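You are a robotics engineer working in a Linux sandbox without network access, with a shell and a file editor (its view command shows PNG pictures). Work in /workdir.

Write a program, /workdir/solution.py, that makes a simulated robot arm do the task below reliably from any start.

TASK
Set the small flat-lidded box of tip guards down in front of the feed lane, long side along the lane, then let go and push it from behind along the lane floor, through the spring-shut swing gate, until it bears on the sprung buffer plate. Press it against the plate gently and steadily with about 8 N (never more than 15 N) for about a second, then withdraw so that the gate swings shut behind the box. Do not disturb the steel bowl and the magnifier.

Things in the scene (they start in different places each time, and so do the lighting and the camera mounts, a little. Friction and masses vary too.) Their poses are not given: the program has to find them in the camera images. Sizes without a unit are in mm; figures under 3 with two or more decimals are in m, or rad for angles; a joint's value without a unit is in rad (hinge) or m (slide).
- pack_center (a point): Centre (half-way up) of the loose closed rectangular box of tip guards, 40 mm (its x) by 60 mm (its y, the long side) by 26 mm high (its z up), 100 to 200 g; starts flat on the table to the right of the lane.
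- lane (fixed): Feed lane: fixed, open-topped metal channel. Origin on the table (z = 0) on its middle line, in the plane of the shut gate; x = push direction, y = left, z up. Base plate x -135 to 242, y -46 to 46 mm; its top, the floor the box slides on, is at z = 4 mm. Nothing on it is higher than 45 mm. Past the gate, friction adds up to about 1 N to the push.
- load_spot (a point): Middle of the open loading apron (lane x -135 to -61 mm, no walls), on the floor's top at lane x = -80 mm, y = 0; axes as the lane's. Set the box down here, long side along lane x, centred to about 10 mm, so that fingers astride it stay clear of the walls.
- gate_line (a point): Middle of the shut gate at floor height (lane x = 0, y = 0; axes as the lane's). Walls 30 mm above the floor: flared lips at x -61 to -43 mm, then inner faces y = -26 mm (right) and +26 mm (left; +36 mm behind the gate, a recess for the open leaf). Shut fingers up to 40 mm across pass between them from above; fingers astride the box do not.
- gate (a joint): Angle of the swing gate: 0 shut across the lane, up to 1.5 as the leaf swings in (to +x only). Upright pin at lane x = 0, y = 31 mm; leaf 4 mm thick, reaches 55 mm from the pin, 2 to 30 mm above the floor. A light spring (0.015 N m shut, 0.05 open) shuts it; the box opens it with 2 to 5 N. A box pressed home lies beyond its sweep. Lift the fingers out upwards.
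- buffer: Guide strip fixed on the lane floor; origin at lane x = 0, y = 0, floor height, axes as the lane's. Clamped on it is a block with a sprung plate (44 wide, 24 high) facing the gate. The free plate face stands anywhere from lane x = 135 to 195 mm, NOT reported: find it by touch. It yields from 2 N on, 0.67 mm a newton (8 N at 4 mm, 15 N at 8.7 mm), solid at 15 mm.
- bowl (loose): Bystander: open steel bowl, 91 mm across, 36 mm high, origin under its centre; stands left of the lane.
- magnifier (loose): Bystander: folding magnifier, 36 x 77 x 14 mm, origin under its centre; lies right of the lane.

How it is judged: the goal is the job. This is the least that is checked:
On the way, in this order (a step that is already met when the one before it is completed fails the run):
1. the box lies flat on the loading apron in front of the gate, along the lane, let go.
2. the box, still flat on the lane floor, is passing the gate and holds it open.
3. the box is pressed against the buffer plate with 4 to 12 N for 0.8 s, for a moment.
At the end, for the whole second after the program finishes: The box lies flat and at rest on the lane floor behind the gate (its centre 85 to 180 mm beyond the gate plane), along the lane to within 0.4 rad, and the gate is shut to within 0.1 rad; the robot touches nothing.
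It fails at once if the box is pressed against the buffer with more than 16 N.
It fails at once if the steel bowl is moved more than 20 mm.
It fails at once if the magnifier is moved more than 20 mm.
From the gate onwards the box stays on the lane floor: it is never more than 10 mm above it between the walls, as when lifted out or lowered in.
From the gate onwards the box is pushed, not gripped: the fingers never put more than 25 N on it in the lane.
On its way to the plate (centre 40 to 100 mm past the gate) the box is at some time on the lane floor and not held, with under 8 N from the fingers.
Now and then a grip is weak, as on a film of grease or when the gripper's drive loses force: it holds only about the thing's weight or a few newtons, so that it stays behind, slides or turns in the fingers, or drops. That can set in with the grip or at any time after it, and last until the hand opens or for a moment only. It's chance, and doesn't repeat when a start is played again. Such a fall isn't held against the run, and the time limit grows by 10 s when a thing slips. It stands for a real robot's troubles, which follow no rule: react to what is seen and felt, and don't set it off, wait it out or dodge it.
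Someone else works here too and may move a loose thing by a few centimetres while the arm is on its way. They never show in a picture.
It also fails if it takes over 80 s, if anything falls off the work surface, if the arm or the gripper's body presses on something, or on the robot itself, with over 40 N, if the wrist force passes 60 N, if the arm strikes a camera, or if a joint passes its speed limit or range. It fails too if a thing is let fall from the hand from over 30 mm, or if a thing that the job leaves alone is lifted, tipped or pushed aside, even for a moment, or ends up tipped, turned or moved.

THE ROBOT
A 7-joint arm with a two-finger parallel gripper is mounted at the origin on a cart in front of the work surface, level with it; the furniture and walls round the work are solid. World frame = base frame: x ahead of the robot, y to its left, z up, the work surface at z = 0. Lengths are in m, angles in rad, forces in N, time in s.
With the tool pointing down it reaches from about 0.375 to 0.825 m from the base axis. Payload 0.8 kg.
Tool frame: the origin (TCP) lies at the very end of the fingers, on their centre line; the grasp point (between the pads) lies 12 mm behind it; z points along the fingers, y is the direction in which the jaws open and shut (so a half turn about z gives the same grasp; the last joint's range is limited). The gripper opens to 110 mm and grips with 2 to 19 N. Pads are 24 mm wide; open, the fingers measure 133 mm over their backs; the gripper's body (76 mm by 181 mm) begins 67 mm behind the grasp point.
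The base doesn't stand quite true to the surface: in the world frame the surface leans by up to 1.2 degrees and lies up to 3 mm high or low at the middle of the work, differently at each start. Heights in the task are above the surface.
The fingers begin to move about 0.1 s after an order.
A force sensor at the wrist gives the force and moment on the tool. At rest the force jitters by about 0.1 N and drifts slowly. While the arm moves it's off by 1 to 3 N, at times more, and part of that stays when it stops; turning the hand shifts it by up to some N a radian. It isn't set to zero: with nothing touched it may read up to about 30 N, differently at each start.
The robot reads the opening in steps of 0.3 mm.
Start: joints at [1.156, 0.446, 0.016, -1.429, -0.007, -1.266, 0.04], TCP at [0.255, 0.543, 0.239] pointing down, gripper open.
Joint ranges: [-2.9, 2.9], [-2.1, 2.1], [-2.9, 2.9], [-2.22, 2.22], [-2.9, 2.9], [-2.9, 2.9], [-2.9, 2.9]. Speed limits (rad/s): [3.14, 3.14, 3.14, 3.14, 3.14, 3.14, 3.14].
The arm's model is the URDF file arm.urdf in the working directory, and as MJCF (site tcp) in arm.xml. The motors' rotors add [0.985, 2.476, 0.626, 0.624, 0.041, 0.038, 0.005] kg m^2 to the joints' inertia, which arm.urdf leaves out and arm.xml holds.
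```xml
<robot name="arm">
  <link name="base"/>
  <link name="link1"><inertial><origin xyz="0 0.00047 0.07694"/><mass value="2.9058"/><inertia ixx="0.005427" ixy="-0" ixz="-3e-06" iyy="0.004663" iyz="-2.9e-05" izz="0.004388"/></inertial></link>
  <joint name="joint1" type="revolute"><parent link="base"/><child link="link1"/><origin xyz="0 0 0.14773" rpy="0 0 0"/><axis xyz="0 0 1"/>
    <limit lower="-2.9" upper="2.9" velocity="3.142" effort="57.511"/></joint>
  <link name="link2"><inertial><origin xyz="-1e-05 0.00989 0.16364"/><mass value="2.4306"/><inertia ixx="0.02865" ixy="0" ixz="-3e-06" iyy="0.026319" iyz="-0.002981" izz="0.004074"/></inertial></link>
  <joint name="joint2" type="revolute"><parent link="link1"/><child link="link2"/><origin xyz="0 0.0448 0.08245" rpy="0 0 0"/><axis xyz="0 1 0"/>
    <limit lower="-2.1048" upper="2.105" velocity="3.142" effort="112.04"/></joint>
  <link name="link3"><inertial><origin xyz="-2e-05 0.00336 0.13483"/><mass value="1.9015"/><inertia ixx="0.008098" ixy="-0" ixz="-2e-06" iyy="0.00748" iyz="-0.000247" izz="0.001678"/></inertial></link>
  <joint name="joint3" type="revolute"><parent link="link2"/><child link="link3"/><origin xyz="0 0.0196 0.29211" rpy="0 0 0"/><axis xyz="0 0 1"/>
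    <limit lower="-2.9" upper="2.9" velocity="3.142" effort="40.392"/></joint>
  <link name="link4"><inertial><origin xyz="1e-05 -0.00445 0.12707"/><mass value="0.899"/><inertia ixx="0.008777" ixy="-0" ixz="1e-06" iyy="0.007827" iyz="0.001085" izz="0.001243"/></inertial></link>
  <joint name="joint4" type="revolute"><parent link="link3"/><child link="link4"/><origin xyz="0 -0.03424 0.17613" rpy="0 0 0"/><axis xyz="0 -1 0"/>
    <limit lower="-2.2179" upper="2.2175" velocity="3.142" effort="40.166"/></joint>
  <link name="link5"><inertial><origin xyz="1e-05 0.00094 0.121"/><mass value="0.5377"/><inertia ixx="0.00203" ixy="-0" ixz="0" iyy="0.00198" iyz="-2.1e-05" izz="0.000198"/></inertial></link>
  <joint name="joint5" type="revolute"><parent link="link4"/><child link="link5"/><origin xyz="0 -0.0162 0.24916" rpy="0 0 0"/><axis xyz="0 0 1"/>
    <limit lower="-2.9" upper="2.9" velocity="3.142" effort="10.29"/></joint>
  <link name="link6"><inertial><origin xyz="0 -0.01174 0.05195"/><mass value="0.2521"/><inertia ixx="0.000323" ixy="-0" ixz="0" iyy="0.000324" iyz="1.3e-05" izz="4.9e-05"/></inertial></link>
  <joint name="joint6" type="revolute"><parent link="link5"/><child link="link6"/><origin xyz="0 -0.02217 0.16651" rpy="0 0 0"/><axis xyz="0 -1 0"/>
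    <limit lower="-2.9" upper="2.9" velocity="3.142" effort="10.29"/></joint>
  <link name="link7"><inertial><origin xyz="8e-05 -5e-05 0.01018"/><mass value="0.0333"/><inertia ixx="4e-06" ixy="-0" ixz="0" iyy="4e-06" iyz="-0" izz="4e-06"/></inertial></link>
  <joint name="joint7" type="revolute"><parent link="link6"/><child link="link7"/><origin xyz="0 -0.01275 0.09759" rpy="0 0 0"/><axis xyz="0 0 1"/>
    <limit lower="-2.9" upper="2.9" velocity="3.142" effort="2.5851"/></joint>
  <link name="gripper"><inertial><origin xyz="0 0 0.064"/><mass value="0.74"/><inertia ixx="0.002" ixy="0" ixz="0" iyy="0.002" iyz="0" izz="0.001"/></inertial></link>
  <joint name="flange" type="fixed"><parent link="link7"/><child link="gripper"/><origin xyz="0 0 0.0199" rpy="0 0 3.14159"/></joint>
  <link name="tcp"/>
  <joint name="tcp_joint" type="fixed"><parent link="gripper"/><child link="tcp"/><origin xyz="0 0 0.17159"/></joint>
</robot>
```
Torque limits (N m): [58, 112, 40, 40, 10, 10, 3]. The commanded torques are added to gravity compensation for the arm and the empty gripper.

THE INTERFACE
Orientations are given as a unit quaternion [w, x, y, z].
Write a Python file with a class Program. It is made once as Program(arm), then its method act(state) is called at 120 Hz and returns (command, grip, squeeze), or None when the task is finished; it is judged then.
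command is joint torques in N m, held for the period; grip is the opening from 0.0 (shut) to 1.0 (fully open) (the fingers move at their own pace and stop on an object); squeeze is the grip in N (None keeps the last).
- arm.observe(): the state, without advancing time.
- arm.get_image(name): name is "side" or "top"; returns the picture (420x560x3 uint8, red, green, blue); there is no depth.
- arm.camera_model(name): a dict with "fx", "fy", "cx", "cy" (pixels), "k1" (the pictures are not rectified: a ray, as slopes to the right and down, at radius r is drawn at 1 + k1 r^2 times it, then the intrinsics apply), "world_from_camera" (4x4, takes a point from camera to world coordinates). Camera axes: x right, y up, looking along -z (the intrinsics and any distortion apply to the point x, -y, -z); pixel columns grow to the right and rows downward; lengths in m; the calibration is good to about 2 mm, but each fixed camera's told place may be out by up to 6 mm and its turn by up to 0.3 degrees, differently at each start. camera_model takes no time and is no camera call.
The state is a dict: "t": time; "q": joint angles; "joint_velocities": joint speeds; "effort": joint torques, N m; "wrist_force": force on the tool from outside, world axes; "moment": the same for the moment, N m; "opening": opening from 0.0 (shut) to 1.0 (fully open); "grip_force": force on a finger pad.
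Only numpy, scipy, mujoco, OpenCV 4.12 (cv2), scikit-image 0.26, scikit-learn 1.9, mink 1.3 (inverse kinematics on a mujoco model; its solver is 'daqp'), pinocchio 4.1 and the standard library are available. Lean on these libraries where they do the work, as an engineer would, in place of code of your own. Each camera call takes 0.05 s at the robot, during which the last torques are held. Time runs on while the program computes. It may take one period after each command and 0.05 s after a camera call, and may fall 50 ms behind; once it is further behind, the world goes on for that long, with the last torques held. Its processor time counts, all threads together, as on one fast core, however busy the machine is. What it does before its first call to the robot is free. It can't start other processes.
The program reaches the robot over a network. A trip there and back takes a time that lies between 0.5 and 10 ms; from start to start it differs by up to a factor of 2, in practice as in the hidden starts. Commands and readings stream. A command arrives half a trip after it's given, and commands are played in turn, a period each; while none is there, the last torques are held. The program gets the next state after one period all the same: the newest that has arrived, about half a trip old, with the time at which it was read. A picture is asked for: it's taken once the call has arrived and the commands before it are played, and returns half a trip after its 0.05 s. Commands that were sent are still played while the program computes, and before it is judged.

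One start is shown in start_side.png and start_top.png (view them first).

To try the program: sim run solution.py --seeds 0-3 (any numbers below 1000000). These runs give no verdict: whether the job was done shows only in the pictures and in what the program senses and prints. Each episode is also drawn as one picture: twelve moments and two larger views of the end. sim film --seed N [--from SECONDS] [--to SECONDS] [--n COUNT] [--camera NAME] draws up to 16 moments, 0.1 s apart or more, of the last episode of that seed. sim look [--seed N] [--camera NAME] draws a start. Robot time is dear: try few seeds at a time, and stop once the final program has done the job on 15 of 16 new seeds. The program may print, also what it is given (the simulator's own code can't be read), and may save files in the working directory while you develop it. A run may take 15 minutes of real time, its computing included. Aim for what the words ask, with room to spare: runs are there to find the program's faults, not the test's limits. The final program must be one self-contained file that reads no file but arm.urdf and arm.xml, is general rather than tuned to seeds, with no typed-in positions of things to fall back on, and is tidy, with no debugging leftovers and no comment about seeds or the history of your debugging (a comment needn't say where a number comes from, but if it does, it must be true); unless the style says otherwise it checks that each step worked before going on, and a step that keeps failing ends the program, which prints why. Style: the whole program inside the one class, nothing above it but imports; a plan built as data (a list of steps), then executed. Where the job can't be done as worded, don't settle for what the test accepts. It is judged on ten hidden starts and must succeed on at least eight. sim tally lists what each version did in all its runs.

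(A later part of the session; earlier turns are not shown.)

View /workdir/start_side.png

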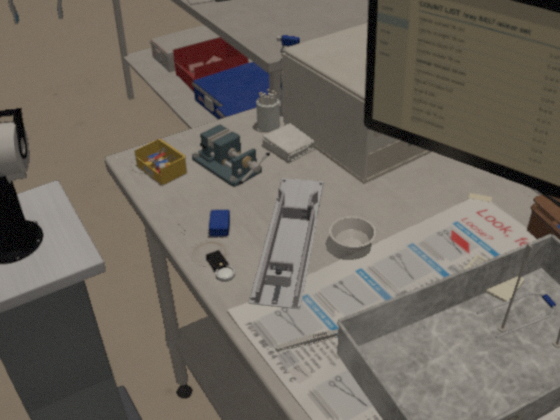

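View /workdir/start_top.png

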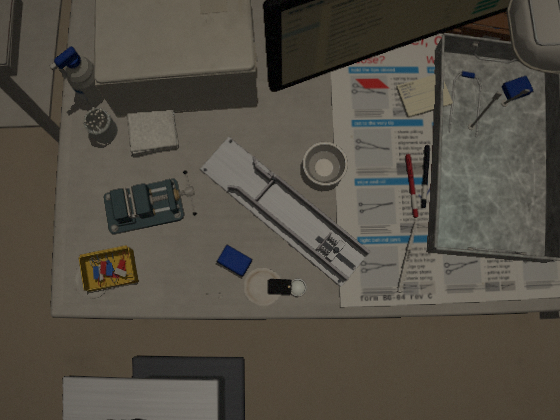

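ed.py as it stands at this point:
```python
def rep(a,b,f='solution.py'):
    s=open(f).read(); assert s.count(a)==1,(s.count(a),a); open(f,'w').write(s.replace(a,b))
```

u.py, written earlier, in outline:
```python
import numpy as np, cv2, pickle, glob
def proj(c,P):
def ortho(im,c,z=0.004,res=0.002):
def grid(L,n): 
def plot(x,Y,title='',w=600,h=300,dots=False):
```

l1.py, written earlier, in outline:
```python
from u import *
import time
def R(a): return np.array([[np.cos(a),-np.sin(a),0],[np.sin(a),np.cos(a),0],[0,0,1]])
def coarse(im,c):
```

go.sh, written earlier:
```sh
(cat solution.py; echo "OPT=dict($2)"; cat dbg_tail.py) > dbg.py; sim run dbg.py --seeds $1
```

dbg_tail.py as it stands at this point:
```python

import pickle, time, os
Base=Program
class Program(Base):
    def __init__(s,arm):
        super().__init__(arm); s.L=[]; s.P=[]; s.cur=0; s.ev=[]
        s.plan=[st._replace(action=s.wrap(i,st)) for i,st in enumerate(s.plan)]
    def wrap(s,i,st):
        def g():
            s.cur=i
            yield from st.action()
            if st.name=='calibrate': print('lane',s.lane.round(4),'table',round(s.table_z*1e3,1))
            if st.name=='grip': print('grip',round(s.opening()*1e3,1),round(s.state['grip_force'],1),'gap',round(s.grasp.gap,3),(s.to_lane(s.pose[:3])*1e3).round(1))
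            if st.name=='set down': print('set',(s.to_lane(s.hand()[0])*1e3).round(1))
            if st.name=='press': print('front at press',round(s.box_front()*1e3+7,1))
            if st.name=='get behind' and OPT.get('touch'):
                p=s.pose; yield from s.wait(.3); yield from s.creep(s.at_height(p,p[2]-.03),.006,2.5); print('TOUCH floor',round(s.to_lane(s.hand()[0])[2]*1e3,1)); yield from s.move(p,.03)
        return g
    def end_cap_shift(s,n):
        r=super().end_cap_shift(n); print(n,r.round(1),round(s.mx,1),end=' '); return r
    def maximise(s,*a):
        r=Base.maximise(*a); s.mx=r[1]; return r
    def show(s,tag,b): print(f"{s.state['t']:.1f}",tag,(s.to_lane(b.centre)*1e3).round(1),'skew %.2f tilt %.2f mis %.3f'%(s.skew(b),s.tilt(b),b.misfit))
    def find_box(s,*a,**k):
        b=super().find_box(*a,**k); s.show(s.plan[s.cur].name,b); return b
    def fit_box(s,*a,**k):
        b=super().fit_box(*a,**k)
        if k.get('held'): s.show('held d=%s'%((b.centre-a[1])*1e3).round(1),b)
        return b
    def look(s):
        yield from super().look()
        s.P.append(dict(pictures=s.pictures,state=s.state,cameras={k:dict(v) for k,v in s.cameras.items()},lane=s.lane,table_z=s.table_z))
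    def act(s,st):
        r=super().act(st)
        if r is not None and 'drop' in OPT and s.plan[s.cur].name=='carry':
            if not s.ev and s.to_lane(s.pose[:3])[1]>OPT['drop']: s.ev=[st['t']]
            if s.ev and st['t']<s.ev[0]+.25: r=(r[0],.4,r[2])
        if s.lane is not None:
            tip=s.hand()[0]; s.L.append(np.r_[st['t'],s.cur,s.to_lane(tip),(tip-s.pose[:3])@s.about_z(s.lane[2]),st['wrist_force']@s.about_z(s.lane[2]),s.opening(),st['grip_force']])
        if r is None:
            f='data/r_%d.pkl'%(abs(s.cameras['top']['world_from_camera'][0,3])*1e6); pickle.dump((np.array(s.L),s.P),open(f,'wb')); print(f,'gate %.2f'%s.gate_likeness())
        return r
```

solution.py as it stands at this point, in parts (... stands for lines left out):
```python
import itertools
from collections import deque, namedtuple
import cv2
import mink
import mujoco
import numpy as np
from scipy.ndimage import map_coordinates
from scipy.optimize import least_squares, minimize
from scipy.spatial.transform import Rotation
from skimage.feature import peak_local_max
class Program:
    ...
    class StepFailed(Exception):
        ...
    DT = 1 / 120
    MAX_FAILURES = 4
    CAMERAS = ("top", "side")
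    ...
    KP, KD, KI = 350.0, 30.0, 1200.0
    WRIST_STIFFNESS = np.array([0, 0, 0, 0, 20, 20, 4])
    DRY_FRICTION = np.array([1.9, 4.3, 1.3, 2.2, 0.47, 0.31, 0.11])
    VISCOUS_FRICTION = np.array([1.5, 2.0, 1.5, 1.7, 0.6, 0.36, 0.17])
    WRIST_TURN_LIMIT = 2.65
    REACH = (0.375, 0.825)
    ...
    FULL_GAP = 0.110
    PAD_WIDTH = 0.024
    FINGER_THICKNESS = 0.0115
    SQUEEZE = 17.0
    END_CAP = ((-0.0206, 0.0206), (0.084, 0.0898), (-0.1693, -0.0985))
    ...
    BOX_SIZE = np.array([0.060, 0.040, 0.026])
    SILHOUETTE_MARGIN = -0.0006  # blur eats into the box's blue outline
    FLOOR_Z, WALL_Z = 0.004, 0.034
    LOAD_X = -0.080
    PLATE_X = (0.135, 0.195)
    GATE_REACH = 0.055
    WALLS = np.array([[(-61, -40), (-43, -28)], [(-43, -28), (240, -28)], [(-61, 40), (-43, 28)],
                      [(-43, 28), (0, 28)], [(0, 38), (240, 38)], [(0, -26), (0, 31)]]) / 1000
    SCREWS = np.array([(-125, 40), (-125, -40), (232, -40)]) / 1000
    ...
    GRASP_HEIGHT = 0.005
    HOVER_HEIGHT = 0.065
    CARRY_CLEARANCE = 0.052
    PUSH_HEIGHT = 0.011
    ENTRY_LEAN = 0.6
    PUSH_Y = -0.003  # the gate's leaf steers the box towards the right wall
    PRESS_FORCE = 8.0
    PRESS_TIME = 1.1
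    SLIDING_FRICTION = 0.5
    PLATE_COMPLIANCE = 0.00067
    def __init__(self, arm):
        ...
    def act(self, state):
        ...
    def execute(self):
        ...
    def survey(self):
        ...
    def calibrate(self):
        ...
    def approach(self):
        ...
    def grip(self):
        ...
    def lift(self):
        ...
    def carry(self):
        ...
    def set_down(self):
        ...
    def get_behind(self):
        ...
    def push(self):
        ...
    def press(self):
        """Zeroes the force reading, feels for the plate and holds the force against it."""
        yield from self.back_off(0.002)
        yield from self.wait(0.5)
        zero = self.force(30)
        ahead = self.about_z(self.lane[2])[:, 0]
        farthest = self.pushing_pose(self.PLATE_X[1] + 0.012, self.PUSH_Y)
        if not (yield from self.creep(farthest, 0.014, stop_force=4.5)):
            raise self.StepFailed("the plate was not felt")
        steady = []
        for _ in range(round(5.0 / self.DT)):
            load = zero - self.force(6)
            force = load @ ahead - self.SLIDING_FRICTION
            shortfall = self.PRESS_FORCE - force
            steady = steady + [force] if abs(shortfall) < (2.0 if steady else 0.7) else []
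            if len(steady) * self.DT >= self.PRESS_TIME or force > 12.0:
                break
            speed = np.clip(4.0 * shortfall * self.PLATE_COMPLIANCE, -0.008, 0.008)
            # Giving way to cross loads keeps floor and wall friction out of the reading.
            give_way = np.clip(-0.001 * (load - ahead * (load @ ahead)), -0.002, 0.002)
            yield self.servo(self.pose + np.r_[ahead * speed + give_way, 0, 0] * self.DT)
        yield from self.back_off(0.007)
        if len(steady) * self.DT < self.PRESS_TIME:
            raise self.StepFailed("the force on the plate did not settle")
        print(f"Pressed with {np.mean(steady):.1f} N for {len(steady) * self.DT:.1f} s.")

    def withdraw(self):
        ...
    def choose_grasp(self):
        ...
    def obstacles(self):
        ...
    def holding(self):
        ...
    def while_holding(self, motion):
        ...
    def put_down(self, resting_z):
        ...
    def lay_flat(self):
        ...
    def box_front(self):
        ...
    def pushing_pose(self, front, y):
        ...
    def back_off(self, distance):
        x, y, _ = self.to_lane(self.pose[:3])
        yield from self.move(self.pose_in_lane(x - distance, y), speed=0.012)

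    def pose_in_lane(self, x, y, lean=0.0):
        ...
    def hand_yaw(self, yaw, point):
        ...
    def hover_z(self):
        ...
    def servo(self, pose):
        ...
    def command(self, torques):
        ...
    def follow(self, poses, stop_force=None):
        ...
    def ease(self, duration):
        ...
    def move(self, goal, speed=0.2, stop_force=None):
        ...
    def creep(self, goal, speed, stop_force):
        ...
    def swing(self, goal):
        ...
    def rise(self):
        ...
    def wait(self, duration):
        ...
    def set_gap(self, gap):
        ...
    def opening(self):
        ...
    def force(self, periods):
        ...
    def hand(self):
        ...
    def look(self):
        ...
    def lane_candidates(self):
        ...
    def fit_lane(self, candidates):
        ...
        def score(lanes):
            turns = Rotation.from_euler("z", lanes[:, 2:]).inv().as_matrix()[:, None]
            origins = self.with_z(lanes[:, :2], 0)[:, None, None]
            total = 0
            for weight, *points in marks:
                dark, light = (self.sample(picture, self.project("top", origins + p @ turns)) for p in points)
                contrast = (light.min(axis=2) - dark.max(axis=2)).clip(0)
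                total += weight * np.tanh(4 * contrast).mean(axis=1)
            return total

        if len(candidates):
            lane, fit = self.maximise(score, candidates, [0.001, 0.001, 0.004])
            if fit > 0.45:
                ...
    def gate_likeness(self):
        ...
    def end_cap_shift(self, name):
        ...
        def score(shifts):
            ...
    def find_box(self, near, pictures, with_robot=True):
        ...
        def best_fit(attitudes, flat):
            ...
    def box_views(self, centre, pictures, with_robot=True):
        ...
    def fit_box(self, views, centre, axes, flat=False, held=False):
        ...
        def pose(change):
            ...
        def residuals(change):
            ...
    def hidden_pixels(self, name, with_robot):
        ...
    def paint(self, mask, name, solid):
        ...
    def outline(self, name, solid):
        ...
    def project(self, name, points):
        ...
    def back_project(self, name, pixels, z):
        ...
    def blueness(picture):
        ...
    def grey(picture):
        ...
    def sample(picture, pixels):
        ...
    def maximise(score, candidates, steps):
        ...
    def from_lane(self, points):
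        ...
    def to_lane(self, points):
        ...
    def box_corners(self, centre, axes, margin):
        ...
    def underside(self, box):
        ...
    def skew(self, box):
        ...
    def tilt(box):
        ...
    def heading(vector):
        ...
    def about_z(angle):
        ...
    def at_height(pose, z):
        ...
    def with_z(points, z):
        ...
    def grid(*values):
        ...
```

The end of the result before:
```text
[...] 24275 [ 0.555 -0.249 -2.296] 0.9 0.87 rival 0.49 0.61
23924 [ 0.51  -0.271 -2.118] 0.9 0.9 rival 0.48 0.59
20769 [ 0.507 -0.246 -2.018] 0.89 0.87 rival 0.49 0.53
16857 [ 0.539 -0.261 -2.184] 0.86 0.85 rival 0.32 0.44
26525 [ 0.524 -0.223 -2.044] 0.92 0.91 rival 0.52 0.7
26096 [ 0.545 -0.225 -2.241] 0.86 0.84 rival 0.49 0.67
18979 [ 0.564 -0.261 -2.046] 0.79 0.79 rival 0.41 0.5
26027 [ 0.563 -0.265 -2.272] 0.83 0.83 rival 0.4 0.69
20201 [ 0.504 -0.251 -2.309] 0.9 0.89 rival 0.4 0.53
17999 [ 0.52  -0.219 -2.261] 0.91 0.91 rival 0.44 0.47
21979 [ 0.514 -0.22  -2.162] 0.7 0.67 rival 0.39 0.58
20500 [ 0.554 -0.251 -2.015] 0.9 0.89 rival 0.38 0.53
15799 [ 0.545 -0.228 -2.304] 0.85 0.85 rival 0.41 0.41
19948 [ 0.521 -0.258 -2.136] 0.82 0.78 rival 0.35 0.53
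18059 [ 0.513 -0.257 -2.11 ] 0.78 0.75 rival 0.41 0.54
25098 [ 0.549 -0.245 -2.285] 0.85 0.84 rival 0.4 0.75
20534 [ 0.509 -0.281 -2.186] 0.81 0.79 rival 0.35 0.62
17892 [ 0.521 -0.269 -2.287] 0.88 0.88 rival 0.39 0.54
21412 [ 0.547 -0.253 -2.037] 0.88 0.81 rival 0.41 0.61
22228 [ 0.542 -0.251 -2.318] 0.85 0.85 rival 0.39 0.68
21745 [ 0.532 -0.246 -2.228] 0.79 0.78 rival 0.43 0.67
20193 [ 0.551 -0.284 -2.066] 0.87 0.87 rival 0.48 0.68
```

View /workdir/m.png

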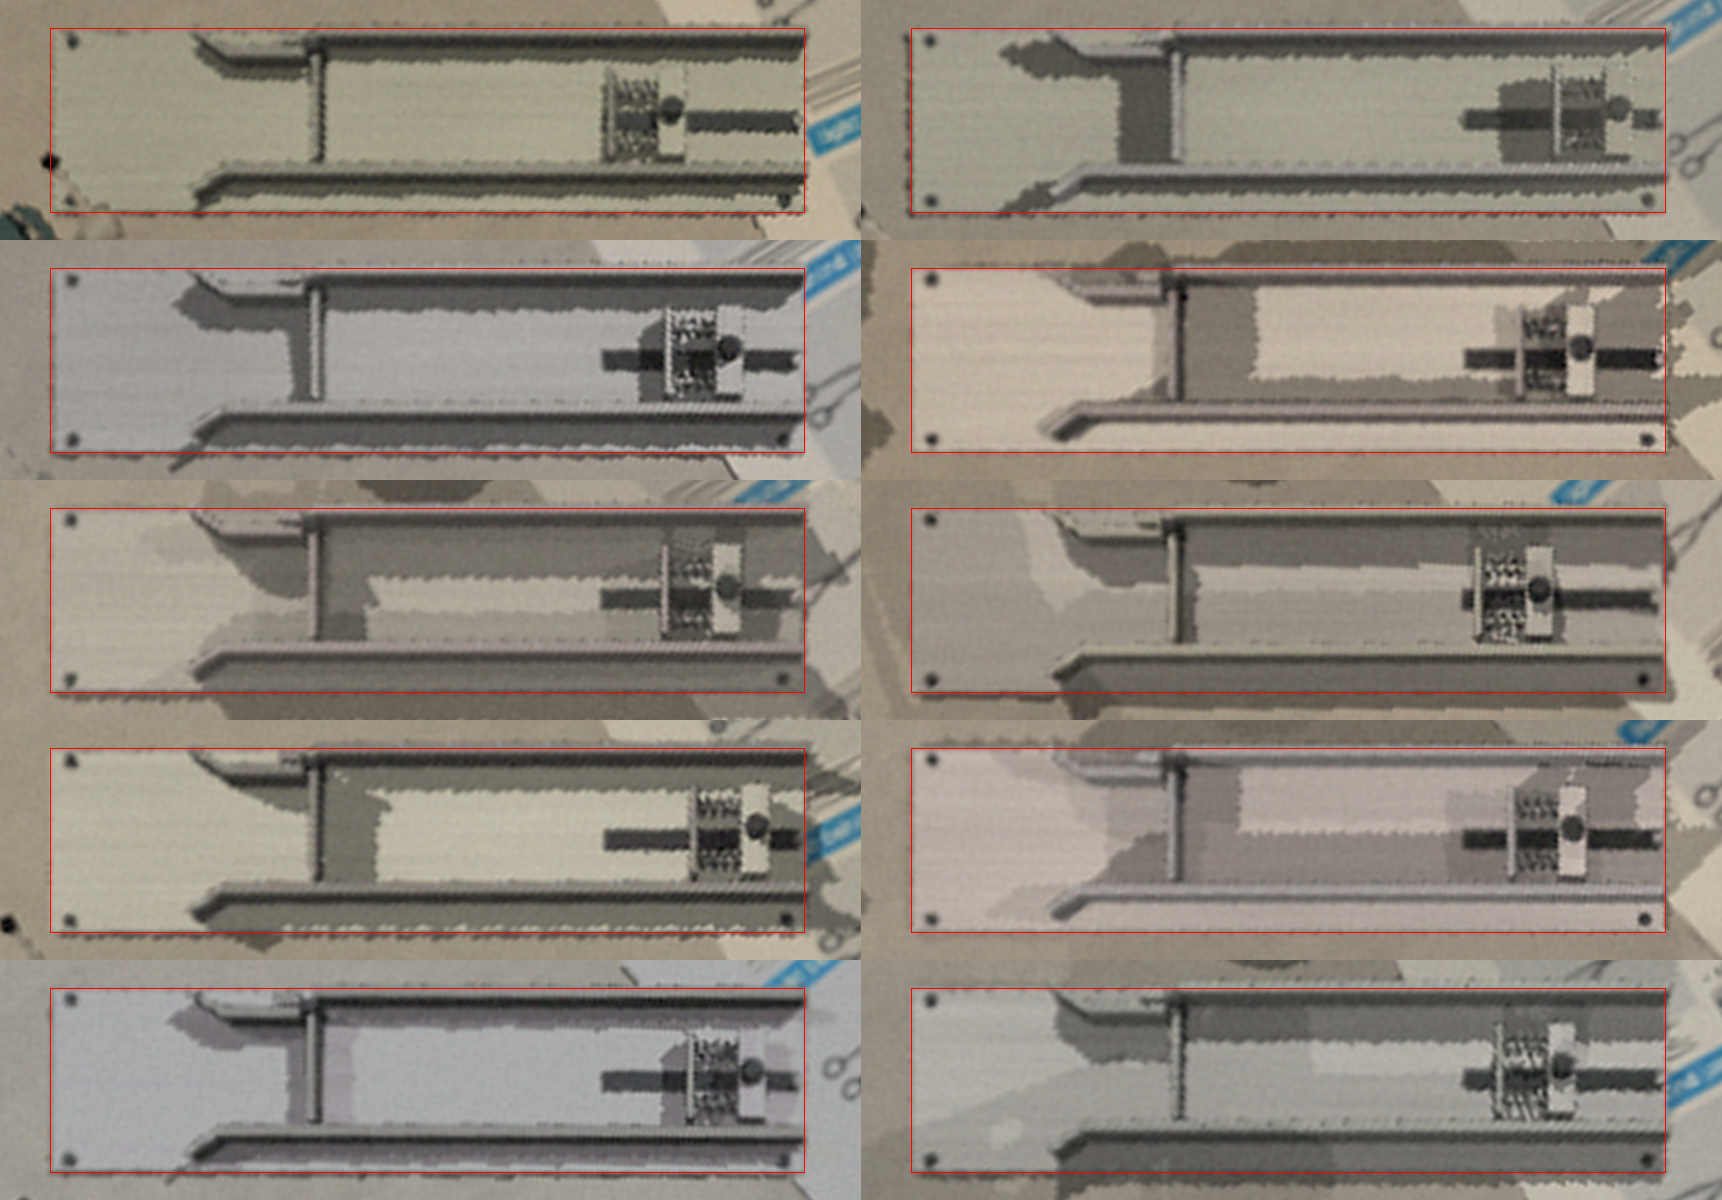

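```bash
cd /workdir; python -c "
from ed import rep
rep('if fit > 0.45:','if fit > 0.55:')"; sh go.sh 17,25,34,40,44,47,52,55 | grep -v drawn
```

```text
seed 17: ran (34.54 s, 0.79 s of it while the program computed)
  peaks (forces smoothed over 0.04 s; joint_speed as a share of its limit): {'wrist_N': 8.97, 'joint_speed': 0.53}
  printed:
    top [-1.4  3.3] 5.4 side [-1.4  2.1] 6.1 3.5 calibrate [ -12.6 -143.    14. ] skew 0.61 tilt 0.00 mis 0.031
    lane [ 0.5568 -0.2708 -2.1969] table 1.0
    4.1 approach [ -13.7 -143.9   12.5] skew 0.58 tilt 0.00 mis 0.035
    5.1 approach [ -12.4 -143.2   13.2] skew 0.60 tilt 0.00 mis 0.047
    grip 40.1 16.9 gap 0.06 [ -12.4 -143.2    5.2]
    7.9 held d=[-0.8  0.3  0.9] [ -12.2 -144.    65.9] skew 0.64 tilt 0.06 mis 0.015
    set [-80.3   0.2  10. ]
    12.6 get behind [-81.2   1.2  17.6] skew 0.02 tilt 0.00 mis 0.021
    Pressed with 8.1 N for 1.1 s.
    front at press 175.5
    33.1 withdraw [133.6  -2.2  17. ] skew 0.01 tilt 0.00 mis 0.011
    The box lies 134 mm beyond the shut gate.
    Done.
    data/r_228449.pkl gate 1.00
seed 25: ran (34.98 s, 0.78 s of it while the program computed)
  peaks (forces smoothed over 0.04 s; joint_speed as a share of its limit): {'wrist_N': 8.65, 'joint_speed': 0.51}
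  printed:
    top [0.8 2.8] 4.6 side [-0.9 -2.8] 4.0 3.5 calibrate [ -31.1 -150.6   14.3] skew 0.81 tilt 0.00 mis 0.037
    lane [ 0.5146 -0.2803 -2.1869] table 1.3
    4.2 approach [ -32.8 -151.    12.3] skew 0.76 tilt 0.00 mis 0.052
    5.2 approach [ -33.3 -151.5   12.5] skew 0.76 tilt 0.00 mis 0.042
    grip 40.5 16.7 gap 0.06 [ -33.3 -151.5    4.5]
    8.0 held d=[ 0.8 -0.6 -0.2] [ -33.3 -150.5   64.8] skew 0.76 tilt 0.08 mis 0.017
    set [-80.4   0.2   7. ]
    13.0 get behind [-78.1   0.9  15.5] skew 0.02 tilt 0.00 mis 0.035
    Pressed with 8.1 N for 1.1 s.
    front at press 175.7
    33.6 withdraw [132.4  -1.2  17.1] skew 0.00 tilt 0.00 mis 0.019
    The box lies 132 mm beyond the shut gate.
    Done.
    data/r_239635.pkl gate 1.00
seed 34: ran (36.75 s, 1.18 s of it while the program computed)
  peaks (forces smoothed over 0.04 s; joint_speed as a share of its limit): {'wrist_N': 9.12, 'joint_speed': 0.57}
  printed:
    top [3.5 2.1] 4.9 side [ 1.  -0.2] 3.8 3.5 calibrate [   9.  -124.5   11.5] skew 0.94 tilt 0.00 mis 0.050
    lane [ 0.5063 -0.2266 -2.0939] table -1.5
    4.1 approach [   9.3 -124.3   12.6] skew 0.94 tilt 0.00 mis 0.059
    5.2 approach [   8.3 -126.1   12.5] skew 0.92 tilt 0.00 mis 0.036
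    grip 40.1 16.9 gap 0.06 [   8.3 -126.1    4.5]
    8.0 held d=[-0.4 -0.1 -0.9] [   8.5 -126.4   64.1] skew 1.00 tilt 0.05 mis 0.016
    set [-80.3   0.2   8.2]
    12.8 get behind [-79.6   0.1  15.1] skew 0.04 tilt 0.00 mis 0.067
    Pressed with 8.0 N for 1.1 s.
    front at press 197.1
    35.3 withdraw [153.6  -0.5  17. ] skew 0.01 tilt 0.00 mis 0.031
    The box lies 154 mm beyond the shut gate.
    Done.
    data/r_243827.pkl gate 1.00
seed 40: ran (33.37 s, 0.75 s of it while the program computed)
  peaks (forces smoothed over 0.04 s; joint_speed as a share of its limit): {'wrist_N': 9.52, 'joint_speed': 0.54}
  printed:
    top [2.8 5.2] 4.7 side [ 2.8 -3.8] 6.1 3.4 calibrate [  23.8 -118.6   13.6] skew 0.31 tilt 0.00 mis 0.042
    lane [ 0.5495 -0.2386 -2.2971] table 0.6
    4.0 approach [  23.9 -119.4   12.9] skew 0.33 tilt 0.00 mis 0.049
    5.3 approach [  23.8 -119.6   12.7] skew 0.33 tilt 0.00 mis 0.047
    grip 40.1 16.9 gap 0.06 [  23.8 -119.6    4.7]
    8.1 held d=[-0.1 -0.   0.8] [  23.9 -119.6   65.8] skew 0.28 tilt 0.06 mis 0.011
    set [-80.1   0.2   6.7]
    13.1 get behind [-79.6   0.5  15. ] skew 0.02 tilt 0.00 mis 0.051
    Pressed with 8.2 N for 1.1 s.
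    front at press 153.2
    32.0 withdraw [107.2  -6.1  17. ] skew 0.00 tilt 0.00 mis 0.009
    The box lies 107 mm beyond the shut gate.
    Done.
    data/r_228520.pkl gate 1.00
seed 44: ran (32.8 s, 0.71 s of it while the program computed)
  peaks (forces smoothed over 0.04 s; joint_speed as a share of its limit): {'wrist_N': 8.86, 'joint_speed': 0.55}
  printed:
    top [-0.  -2.7] 7.2 side [1.8 1.1] 3.9 3.5 calibrate [  13.3 -150.2   10.6] skew 1.04 tilt 0.00 mis 0.042
    lane [ 0.516  -0.2686 -2.2865] table -2.4
    4.1 approach [  13.9 -149.6   12.3] skew 1.02 tilt 0.00 mis 0.039
    5.2 approach [  12.9 -150.6   12.4] skew 1.04 tilt 0.00 mis 0.049
    grip 39.8 17.0 gap 0.06 [  12.9 -150.6    4.4]
    8.0 held d=[-1.4  0.3 -0.8] [  13.7 -151.9   64.2] skew 1.13 tilt 0.09 mis 0.014
    set [-80.3   0.3  11.6]
    12.5 get behind [-80.4   0.3  18.1] skew 0.00 tilt 0.00 mis 0.017
    Pressed with 8.2 N for 1.1 s.
    front at press 152.5
    31.4 withdraw [109.8  -5.2  17.1] skew 0.00 tilt 0.00 mis 0.015
    The box lies 110 mm beyond the shut gate.
    Done.
    data/r_225283.pkl gate 1.00
seed 47: ran (33.48 s, 0.72 s of it while the program computed)
  peaks (forces smoothed over 0.04 s; joint_speed as a share of its limit): {'wrist_N': 8.61, 'joint_speed': 0.53}
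  printed:
    top [-2.5 -2.9] 6.7 side [-1.3  0.8] 6.2 3.4 calibrate [  45.9 -145.    12.9] skew 0.89 tilt 0.00 mis 0.044
    lane [ 0.5477 -0.2353 -2.2805] table -0.1
    4.0 approach [  46.  -144.7   12.8] skew 0.88 tilt 0.00 mis 0.040
    5.1 approach [  44.6 -144.5   12.4] skew 0.85 tilt 0.00 mis 0.045
    grip 40.5 16.7 gap 0.06 [  44.6 -144.5    4.4]
    7.9 held d=[-0.5 -0.3 -1.1] [  45.2 -144.6   63.9] skew 0.84 tilt 0.13 mis 0.025
    set [-80.3   0.1   8.1]
    12.9 get behind [-79.8   0.8  15.3] skew 0.05 tilt 0.00 mis 0.047
    Pressed with 8.1 N for 1.1 s.
    front at press 157.1
    32.1 withdraw [116.3  -5.9  17. ] skew 0.01 tilt 0.00 mis 0.010
    The box lies 116 mm beyond the shut gate.
    Done.
    data/r_227670.pkl gate 1.00
seed 52: ran (34.97 s, 0.97 s of it while the program computed)
  peaks (forces smoothed over 0.04 s; joint_speed as a share of its limit): {'wrist_N': 8.89, 'joint_speed': 0.56}
  printed:
    top [ 3.  -0.8] 7.3 side [ 3.4 -2.6] 6.2 3.5 calibrate [  13.7 -115.4   12. ] skew 0.03 tilt 0.00 mis 0.028
    lane [ 0.5411 -0.2446 -2.317 ] table -1.0
    4.3 approach [  13.1 -115.3   12.5] skew 0.01 tilt 0.00 mis 0.037
    5.9 approach [  12.8 -115.5   12.2] skew 0.02 tilt 0.00 mis 0.039
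    grip 40.5 16.8 gap 0.06 [  12.8 -115.5    4.2]
    8.7 held d=[ 0.3 -0.3  0.4] [  12.7 -115.1   65.4] skew 0.10 tilt 0.06 mis 0.011
    set [-80.2   0.1   7.8]
    13.5 get behind [-79.5  -0.3  15.8] skew 0.02 tilt 0.00 mis 0.024
    Pressed with 8.0 N for 1.1 s.
    front at press 170.2
    33.5 withdraw [127.   -5.1  17.1] skew 0.00 tilt 0.00 mis 0.013
    The box lies 127 mm beyond the shut gate.
    Done.
    data/r_234602.pkl gate 1.00
seed 55: ran (34.99 s, 1.0 s of it while the program computed)
  peaks (forces smoothed over 0.04 s; joint_speed as a share of its limit): {'wrist_N': 9.58, 'joint_speed': 0.55}
  printed:
    top [0.4 3.4] 7.1 side [-1.6 -2. ] 5.3 3.5 calibrate [   8.5 -126.    12.8] skew 1.00 tilt 0.00 mis 0.040
    lane [ 0.5551 -0.2276 -2.2416] table -0.2
    4.2 approach [   7.9 -126.2   12.3] skew 0.97 tilt 0.00 mis 0.053
    5.2 approach [   7.4 -126.9   12.5] skew 1.04 tilt 0.00 mis 0.044
    grip 40.1 16.9 gap 0.06 [   7.4 -126.9    4.5]
    8.1 held d=[-0.6  0.1  0.1] [   7.7 -127.4   65.1] skew 1.09 tilt 0.08 mis 0.016
    set [-80.3   0.1   7.7]
    13.1 get behind [-79.9   0.5  15.5] skew 0.00 tilt 0.00 mis 0.030
    Pressed with 8.0 N for 1.1 s.
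    front at press 176.2
    33.6 withdraw [130.8  -5.6  17. ] skew 0.00 tilt 0.00 mis 0.010
    The box lies 131 mm beyond the shut gate.
    Done.
    data/r_213172.pkl gate 1.00
8 run
```

```bash
cd /workdir; cat > fx.py <<'E'
from u import *
from l1 import view
import sys
G=[]
for f in sys.argv[1:]:
    L,P=pickle.load(open(f'data/r_{f}.pkl','rb')); z=L[L[:,1]==7][-100:,8:11].mean(0); a=L[(L[:,1]==8)|(L[:,1]==9)]; b=L[(L[:,1]>=9)&(L[:,4]<.04)]; b=b[b[:,2]>b[:,2].max()-.014]
    d=P[-1]; m=cv2.resize(view(d['pictures']['top'],d['cameras']['top'],d['lane'],z=.028)[:,260:,::-1],(600,240)); m=cv2.copyMakeBorder(cv2.convertScaleAbs(m,alpha=1.5),0,60,0,0,0)
    for x in range(0,250,10): cv2.line(m,((x+30)*2,225),((x+30)*2,250+20*(x%50==0)),(0,255,0))
    G+=[plot(a[:,2]*1e3+72,a[:,8:11]-z,f),plot(b[:,2]*1e3+72,b[:,8:11]-z),m]
cv2.imwrite('m.png',grid(G,3))
E
python fx.py 228449 228520 213172 243827
```

View /workdir/m.png

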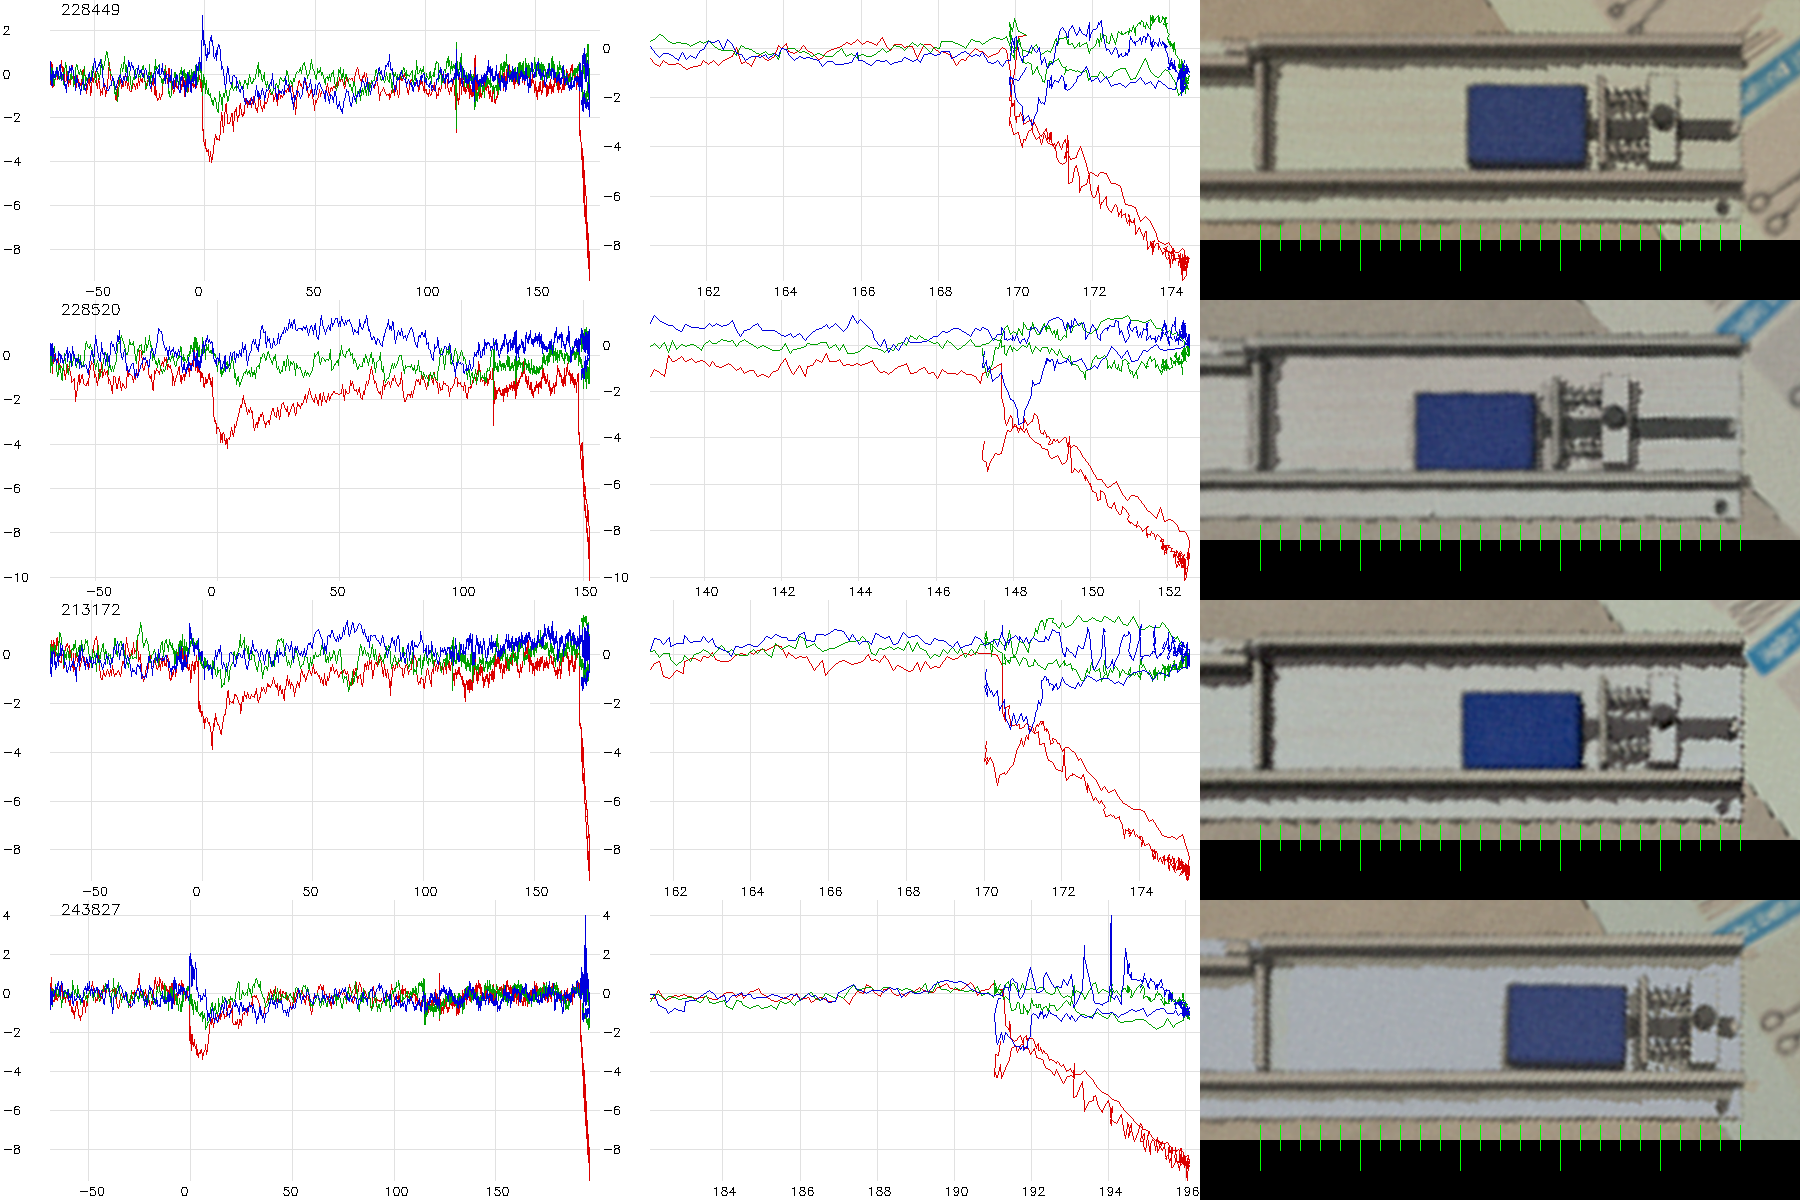

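```bash
cd /workdir; python - <<'E'
from ed import rep
rep("""        yield from self.back_off(0.002)
        yield from self.wait(0.5)
""","""        yield from self.back_off(0.003)
""")
rep("""        yield from self.back_off(0.007)
""","""        yield from self.back_off(0.010)
        if (zero - self.force(30)) @ ahead > 2.5:
            raise self.StepFailed("the fingers still bear on the box after backing off")
""")
rep("x - distance, y), speed=0.012)\n","x - distance, y), speed=0.008)\n        yield from self.wait(0.5)\n")
rep("box_front()*1e3+7","box_front()*1e3+10",'dbg_tail.py')
E
sh go.sh 40,55 | grep -v drawn; sh go.sh 3-4 drop=-.1 | grep -v drawn
```

```text
seed 40: ran (34.82 s, 0.82 s of it while the program computed)
  peaks (forces smoothed over 0.04 s; joint_speed as a share of its limit): {'wrist_N': 7.4, 'joint_speed': 0.54}
  printed:
    top [2.8 5.2] 4.7 side [ 2.8 -3.9] 6.1 3.4 calibrate [  23.8 -118.5   13.4] skew 0.31 tilt 0.00 mis 0.041
    lane [ 0.5495 -0.2385 -2.2971] table 0.4
    4.0 approach [  23.9 -119.3   12.9] skew 0.33 tilt 0.00 mis 0.048
    5.4 approach [  23.8 -119.5   12.7] skew 0.33 tilt 0.00 mis 0.046
    grip 40.1 16.8 gap 0.06 [  23.8 -119.5    4.7]
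    8.2 held d=[0.  0.  4.1] [  23.7 -119.5   69.1] skew 0.28 tilt 0.14 mis 0.010
    set [-80.1   0.2   6.7]
    13.1 get behind [-79.6   0.4  14.9] skew 0.01 tilt 0.00 mis 0.049
    Pressed with 8.1 N for 1.1 s.
    front at press 151.8
    33.4 withdraw [115.6  -4.8  16.9] skew 0.01 tilt 0.00 mis 0.015
    The box lies 116 mm beyond the shut gate.
    Done.
    data/r_228520.pkl gate 1.00
seed 55: ran (39.7 s, 1.02 s of it while the program computed)
  peaks (forces smoothed over 0.04 s; joint_speed as a share of its limit): {'wrist_N': 6.97, 'joint_speed': 0.54}
  printed:
    top [0.4 3.4] 7.1 side [-1.6 -2. ] 5.3 3.5 calibrate [   8.5 -126.    12.8] skew 1.00 tilt 0.00 mis 0.040
    lane [ 0.5551 -0.2276 -2.2416] table -0.2
    4.2 approach [   8.  -126.1   12.3] skew 0.97 tilt 0.00 mis 0.048
    5.2 approach [   7.3 -126.8   12.5] skew 1.03 tilt 0.00 mis 0.047
    grip 40.1 16.9 gap 0.06 [   7.3 -126.8    4.5]
    7.8 s: 'lift' failed: the box slipped out of the fingers
    8.2 approach [   6.7 -126.7   12.5] skew 1.05 tilt 0.00 mis 0.041
    8.6 approach [   6.7 -127.    12.5] skew 1.06 tilt 0.00 mis 0.038
    grip 40.1 16.9 gap 0.06 [   6.7 -127.     4.5]
    11.4 held d=[-0.6  0.1  0.1] [   6.9 -127.5   65.1] skew 1.12 tilt 0.06 mis 0.017
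    set [-80.5  -0.    7.8]
    16.4 get behind [-79.9   0.4  15.5] skew 0.00 tilt 0.00 mis 0.028
    Pressed with 8.1 N for 1.1 s.
    front at press 174.1
    38.3 withdraw [139.5  -3.2  16.9] skew 0.00 tilt 0.00 mis 0.012
    The box lies 140 mm beyond the shut gate.
    Done.
    data/r_213172.pkl gate 1.00
2 run
seed 3: ran (27.22 s, 4.49 s of it while the program computed)
  peaks (forces smoothed over 0.04 s; joint_speed as a share of its limit): {'wrist_N': 6.11, 'joint_speed': 0.57}
  printed:
    top [ 2.6 -0.6] 6.5 side [1.6 1.2] 5.7 3.6 calibrate [ -22.5 -139.7   10.1] skew 0.12 tilt 0.00 mis 0.039
    lane [ 0.5087 -0.2654 -2.1171] table -2.9
    4.4 approach [ -13.4 -137.5   18.2] skew 0.10 tilt 0.15 mis 0.024
    6.0 approach [ -21.2 -138.5   12.8] skew 0.11 tilt 0.00 mis 0.046
    6.5 approach [ -23.  -139.1   11.9] skew 0.13 tilt 0.00 mis 0.049
    grip 40.1 16.9 gap 0.06 [ -23.  -139.1    3.9]
    9.3 held d=[-0.  -0.1 -0.6] [ -22.9 -139.    64.4] skew 0.13 tilt 0.01 mis 0.008
    10.4 s: 'carry' failed: the box slipped out of the fingers
    10.7 approach [ -80.6 -122.1   18.5] skew 0.25 tilt 1.55 mis 0.050
    12.9 approach [ -75.4 -120.7   22.2] skew 0.21 tilt 1.56 mis 0.029
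    16.7 approach [ -75.5 -121.2   22.1] skew 0.23 tilt 1.57 mis 0.030
    18.0 s: 'grip' failed: the fingers met something on the way down
    18.5 approach [ -75.4 -121.    22.2] skew 0.23 tilt 1.56 mis 0.029
    19.2 approach [ -75.7 -121.1   22. ] skew 0.24 tilt 1.57 mis 0.028
    20.5 s: 'grip' failed: the fingers met something on the way down
    21.0 approach [ -75.4 -121.1   22.1] skew 0.23 tilt 1.57 mis 0.028
    21.7 approach [ -75.6 -121.2   22. ] skew 0.23 tilt 1.57 mis 0.030
    22.9 s: 'grip' failed: the fingers met something on the way down
    23.5 approach [ -74.1 -121.    22.9] skew 0.23 tilt 1.55 mis 0.029
    24.2 approach [ -75.5 -121.1   22. ] skew 0.23 tilt 1.57 mis 0.029
    25.5 s: 'grip' failed: the fingers met something on the way down
    Giving up: 'grip' keeps failing.
    data/r_211866.pkl gate 1.00
seed 4: stopped at 18.11 s: joint 7 passed its speed limit (18.11 s, 3.23 s of it while the program computed)
  peaks (forces smoothed over 0.04 s; joint_speed as a share of its limit): {'wrist_N': 13.14, 'joint_speed': 1.17}
  printed:
    top [-0.6  3.9] 7.2 side [-0.6  1.5] 4.2 3.5 calibrate [  18.7 -143.9   16.7] skew 0.14 tilt 0.00 mis 0.071
    lane [ 0.5634 -0.2504 -2.2964] table 3.7
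    4.9 approach [  17.9 -146.2   12.6] skew 0.16 tilt 0.00 mis 0.050
    6.3 approach [  18.1 -146.1   12.6] skew 0.15 tilt 0.00 mis 0.064
    grip 40.1 16.9 gap 0.06 [  18.1 -146.1    4.6]
    9.5 held d=[-0.8  0.4  0.2] [  18.3 -146.9   65.2] skew 0.14 tilt 0.05 mis 0.030
    10.7 s: 'carry' failed: the box slipped out of the fingers
    11.0 approach [ -56.5 -109.1   19.6] skew 0.24 tilt 1.53 mis 0.075
    13.3 approach [ -49.9 -108.6   23.6] skew 0.28 tilt 1.57 mis 0.050
    14.0 approach [ -49.9 -108.5   23.7] skew 0.27 tilt 1.57 mis 0.049
    grip 60.4 16.8 gap 0.08 [ -49.9 -108.5   15.7]
    17.0 held d=[-0.7  0.1 -2.6] [ -49.5 -109.1   73.3] skew 0.24 tilt 1.49 mis 0.096
2 run
```

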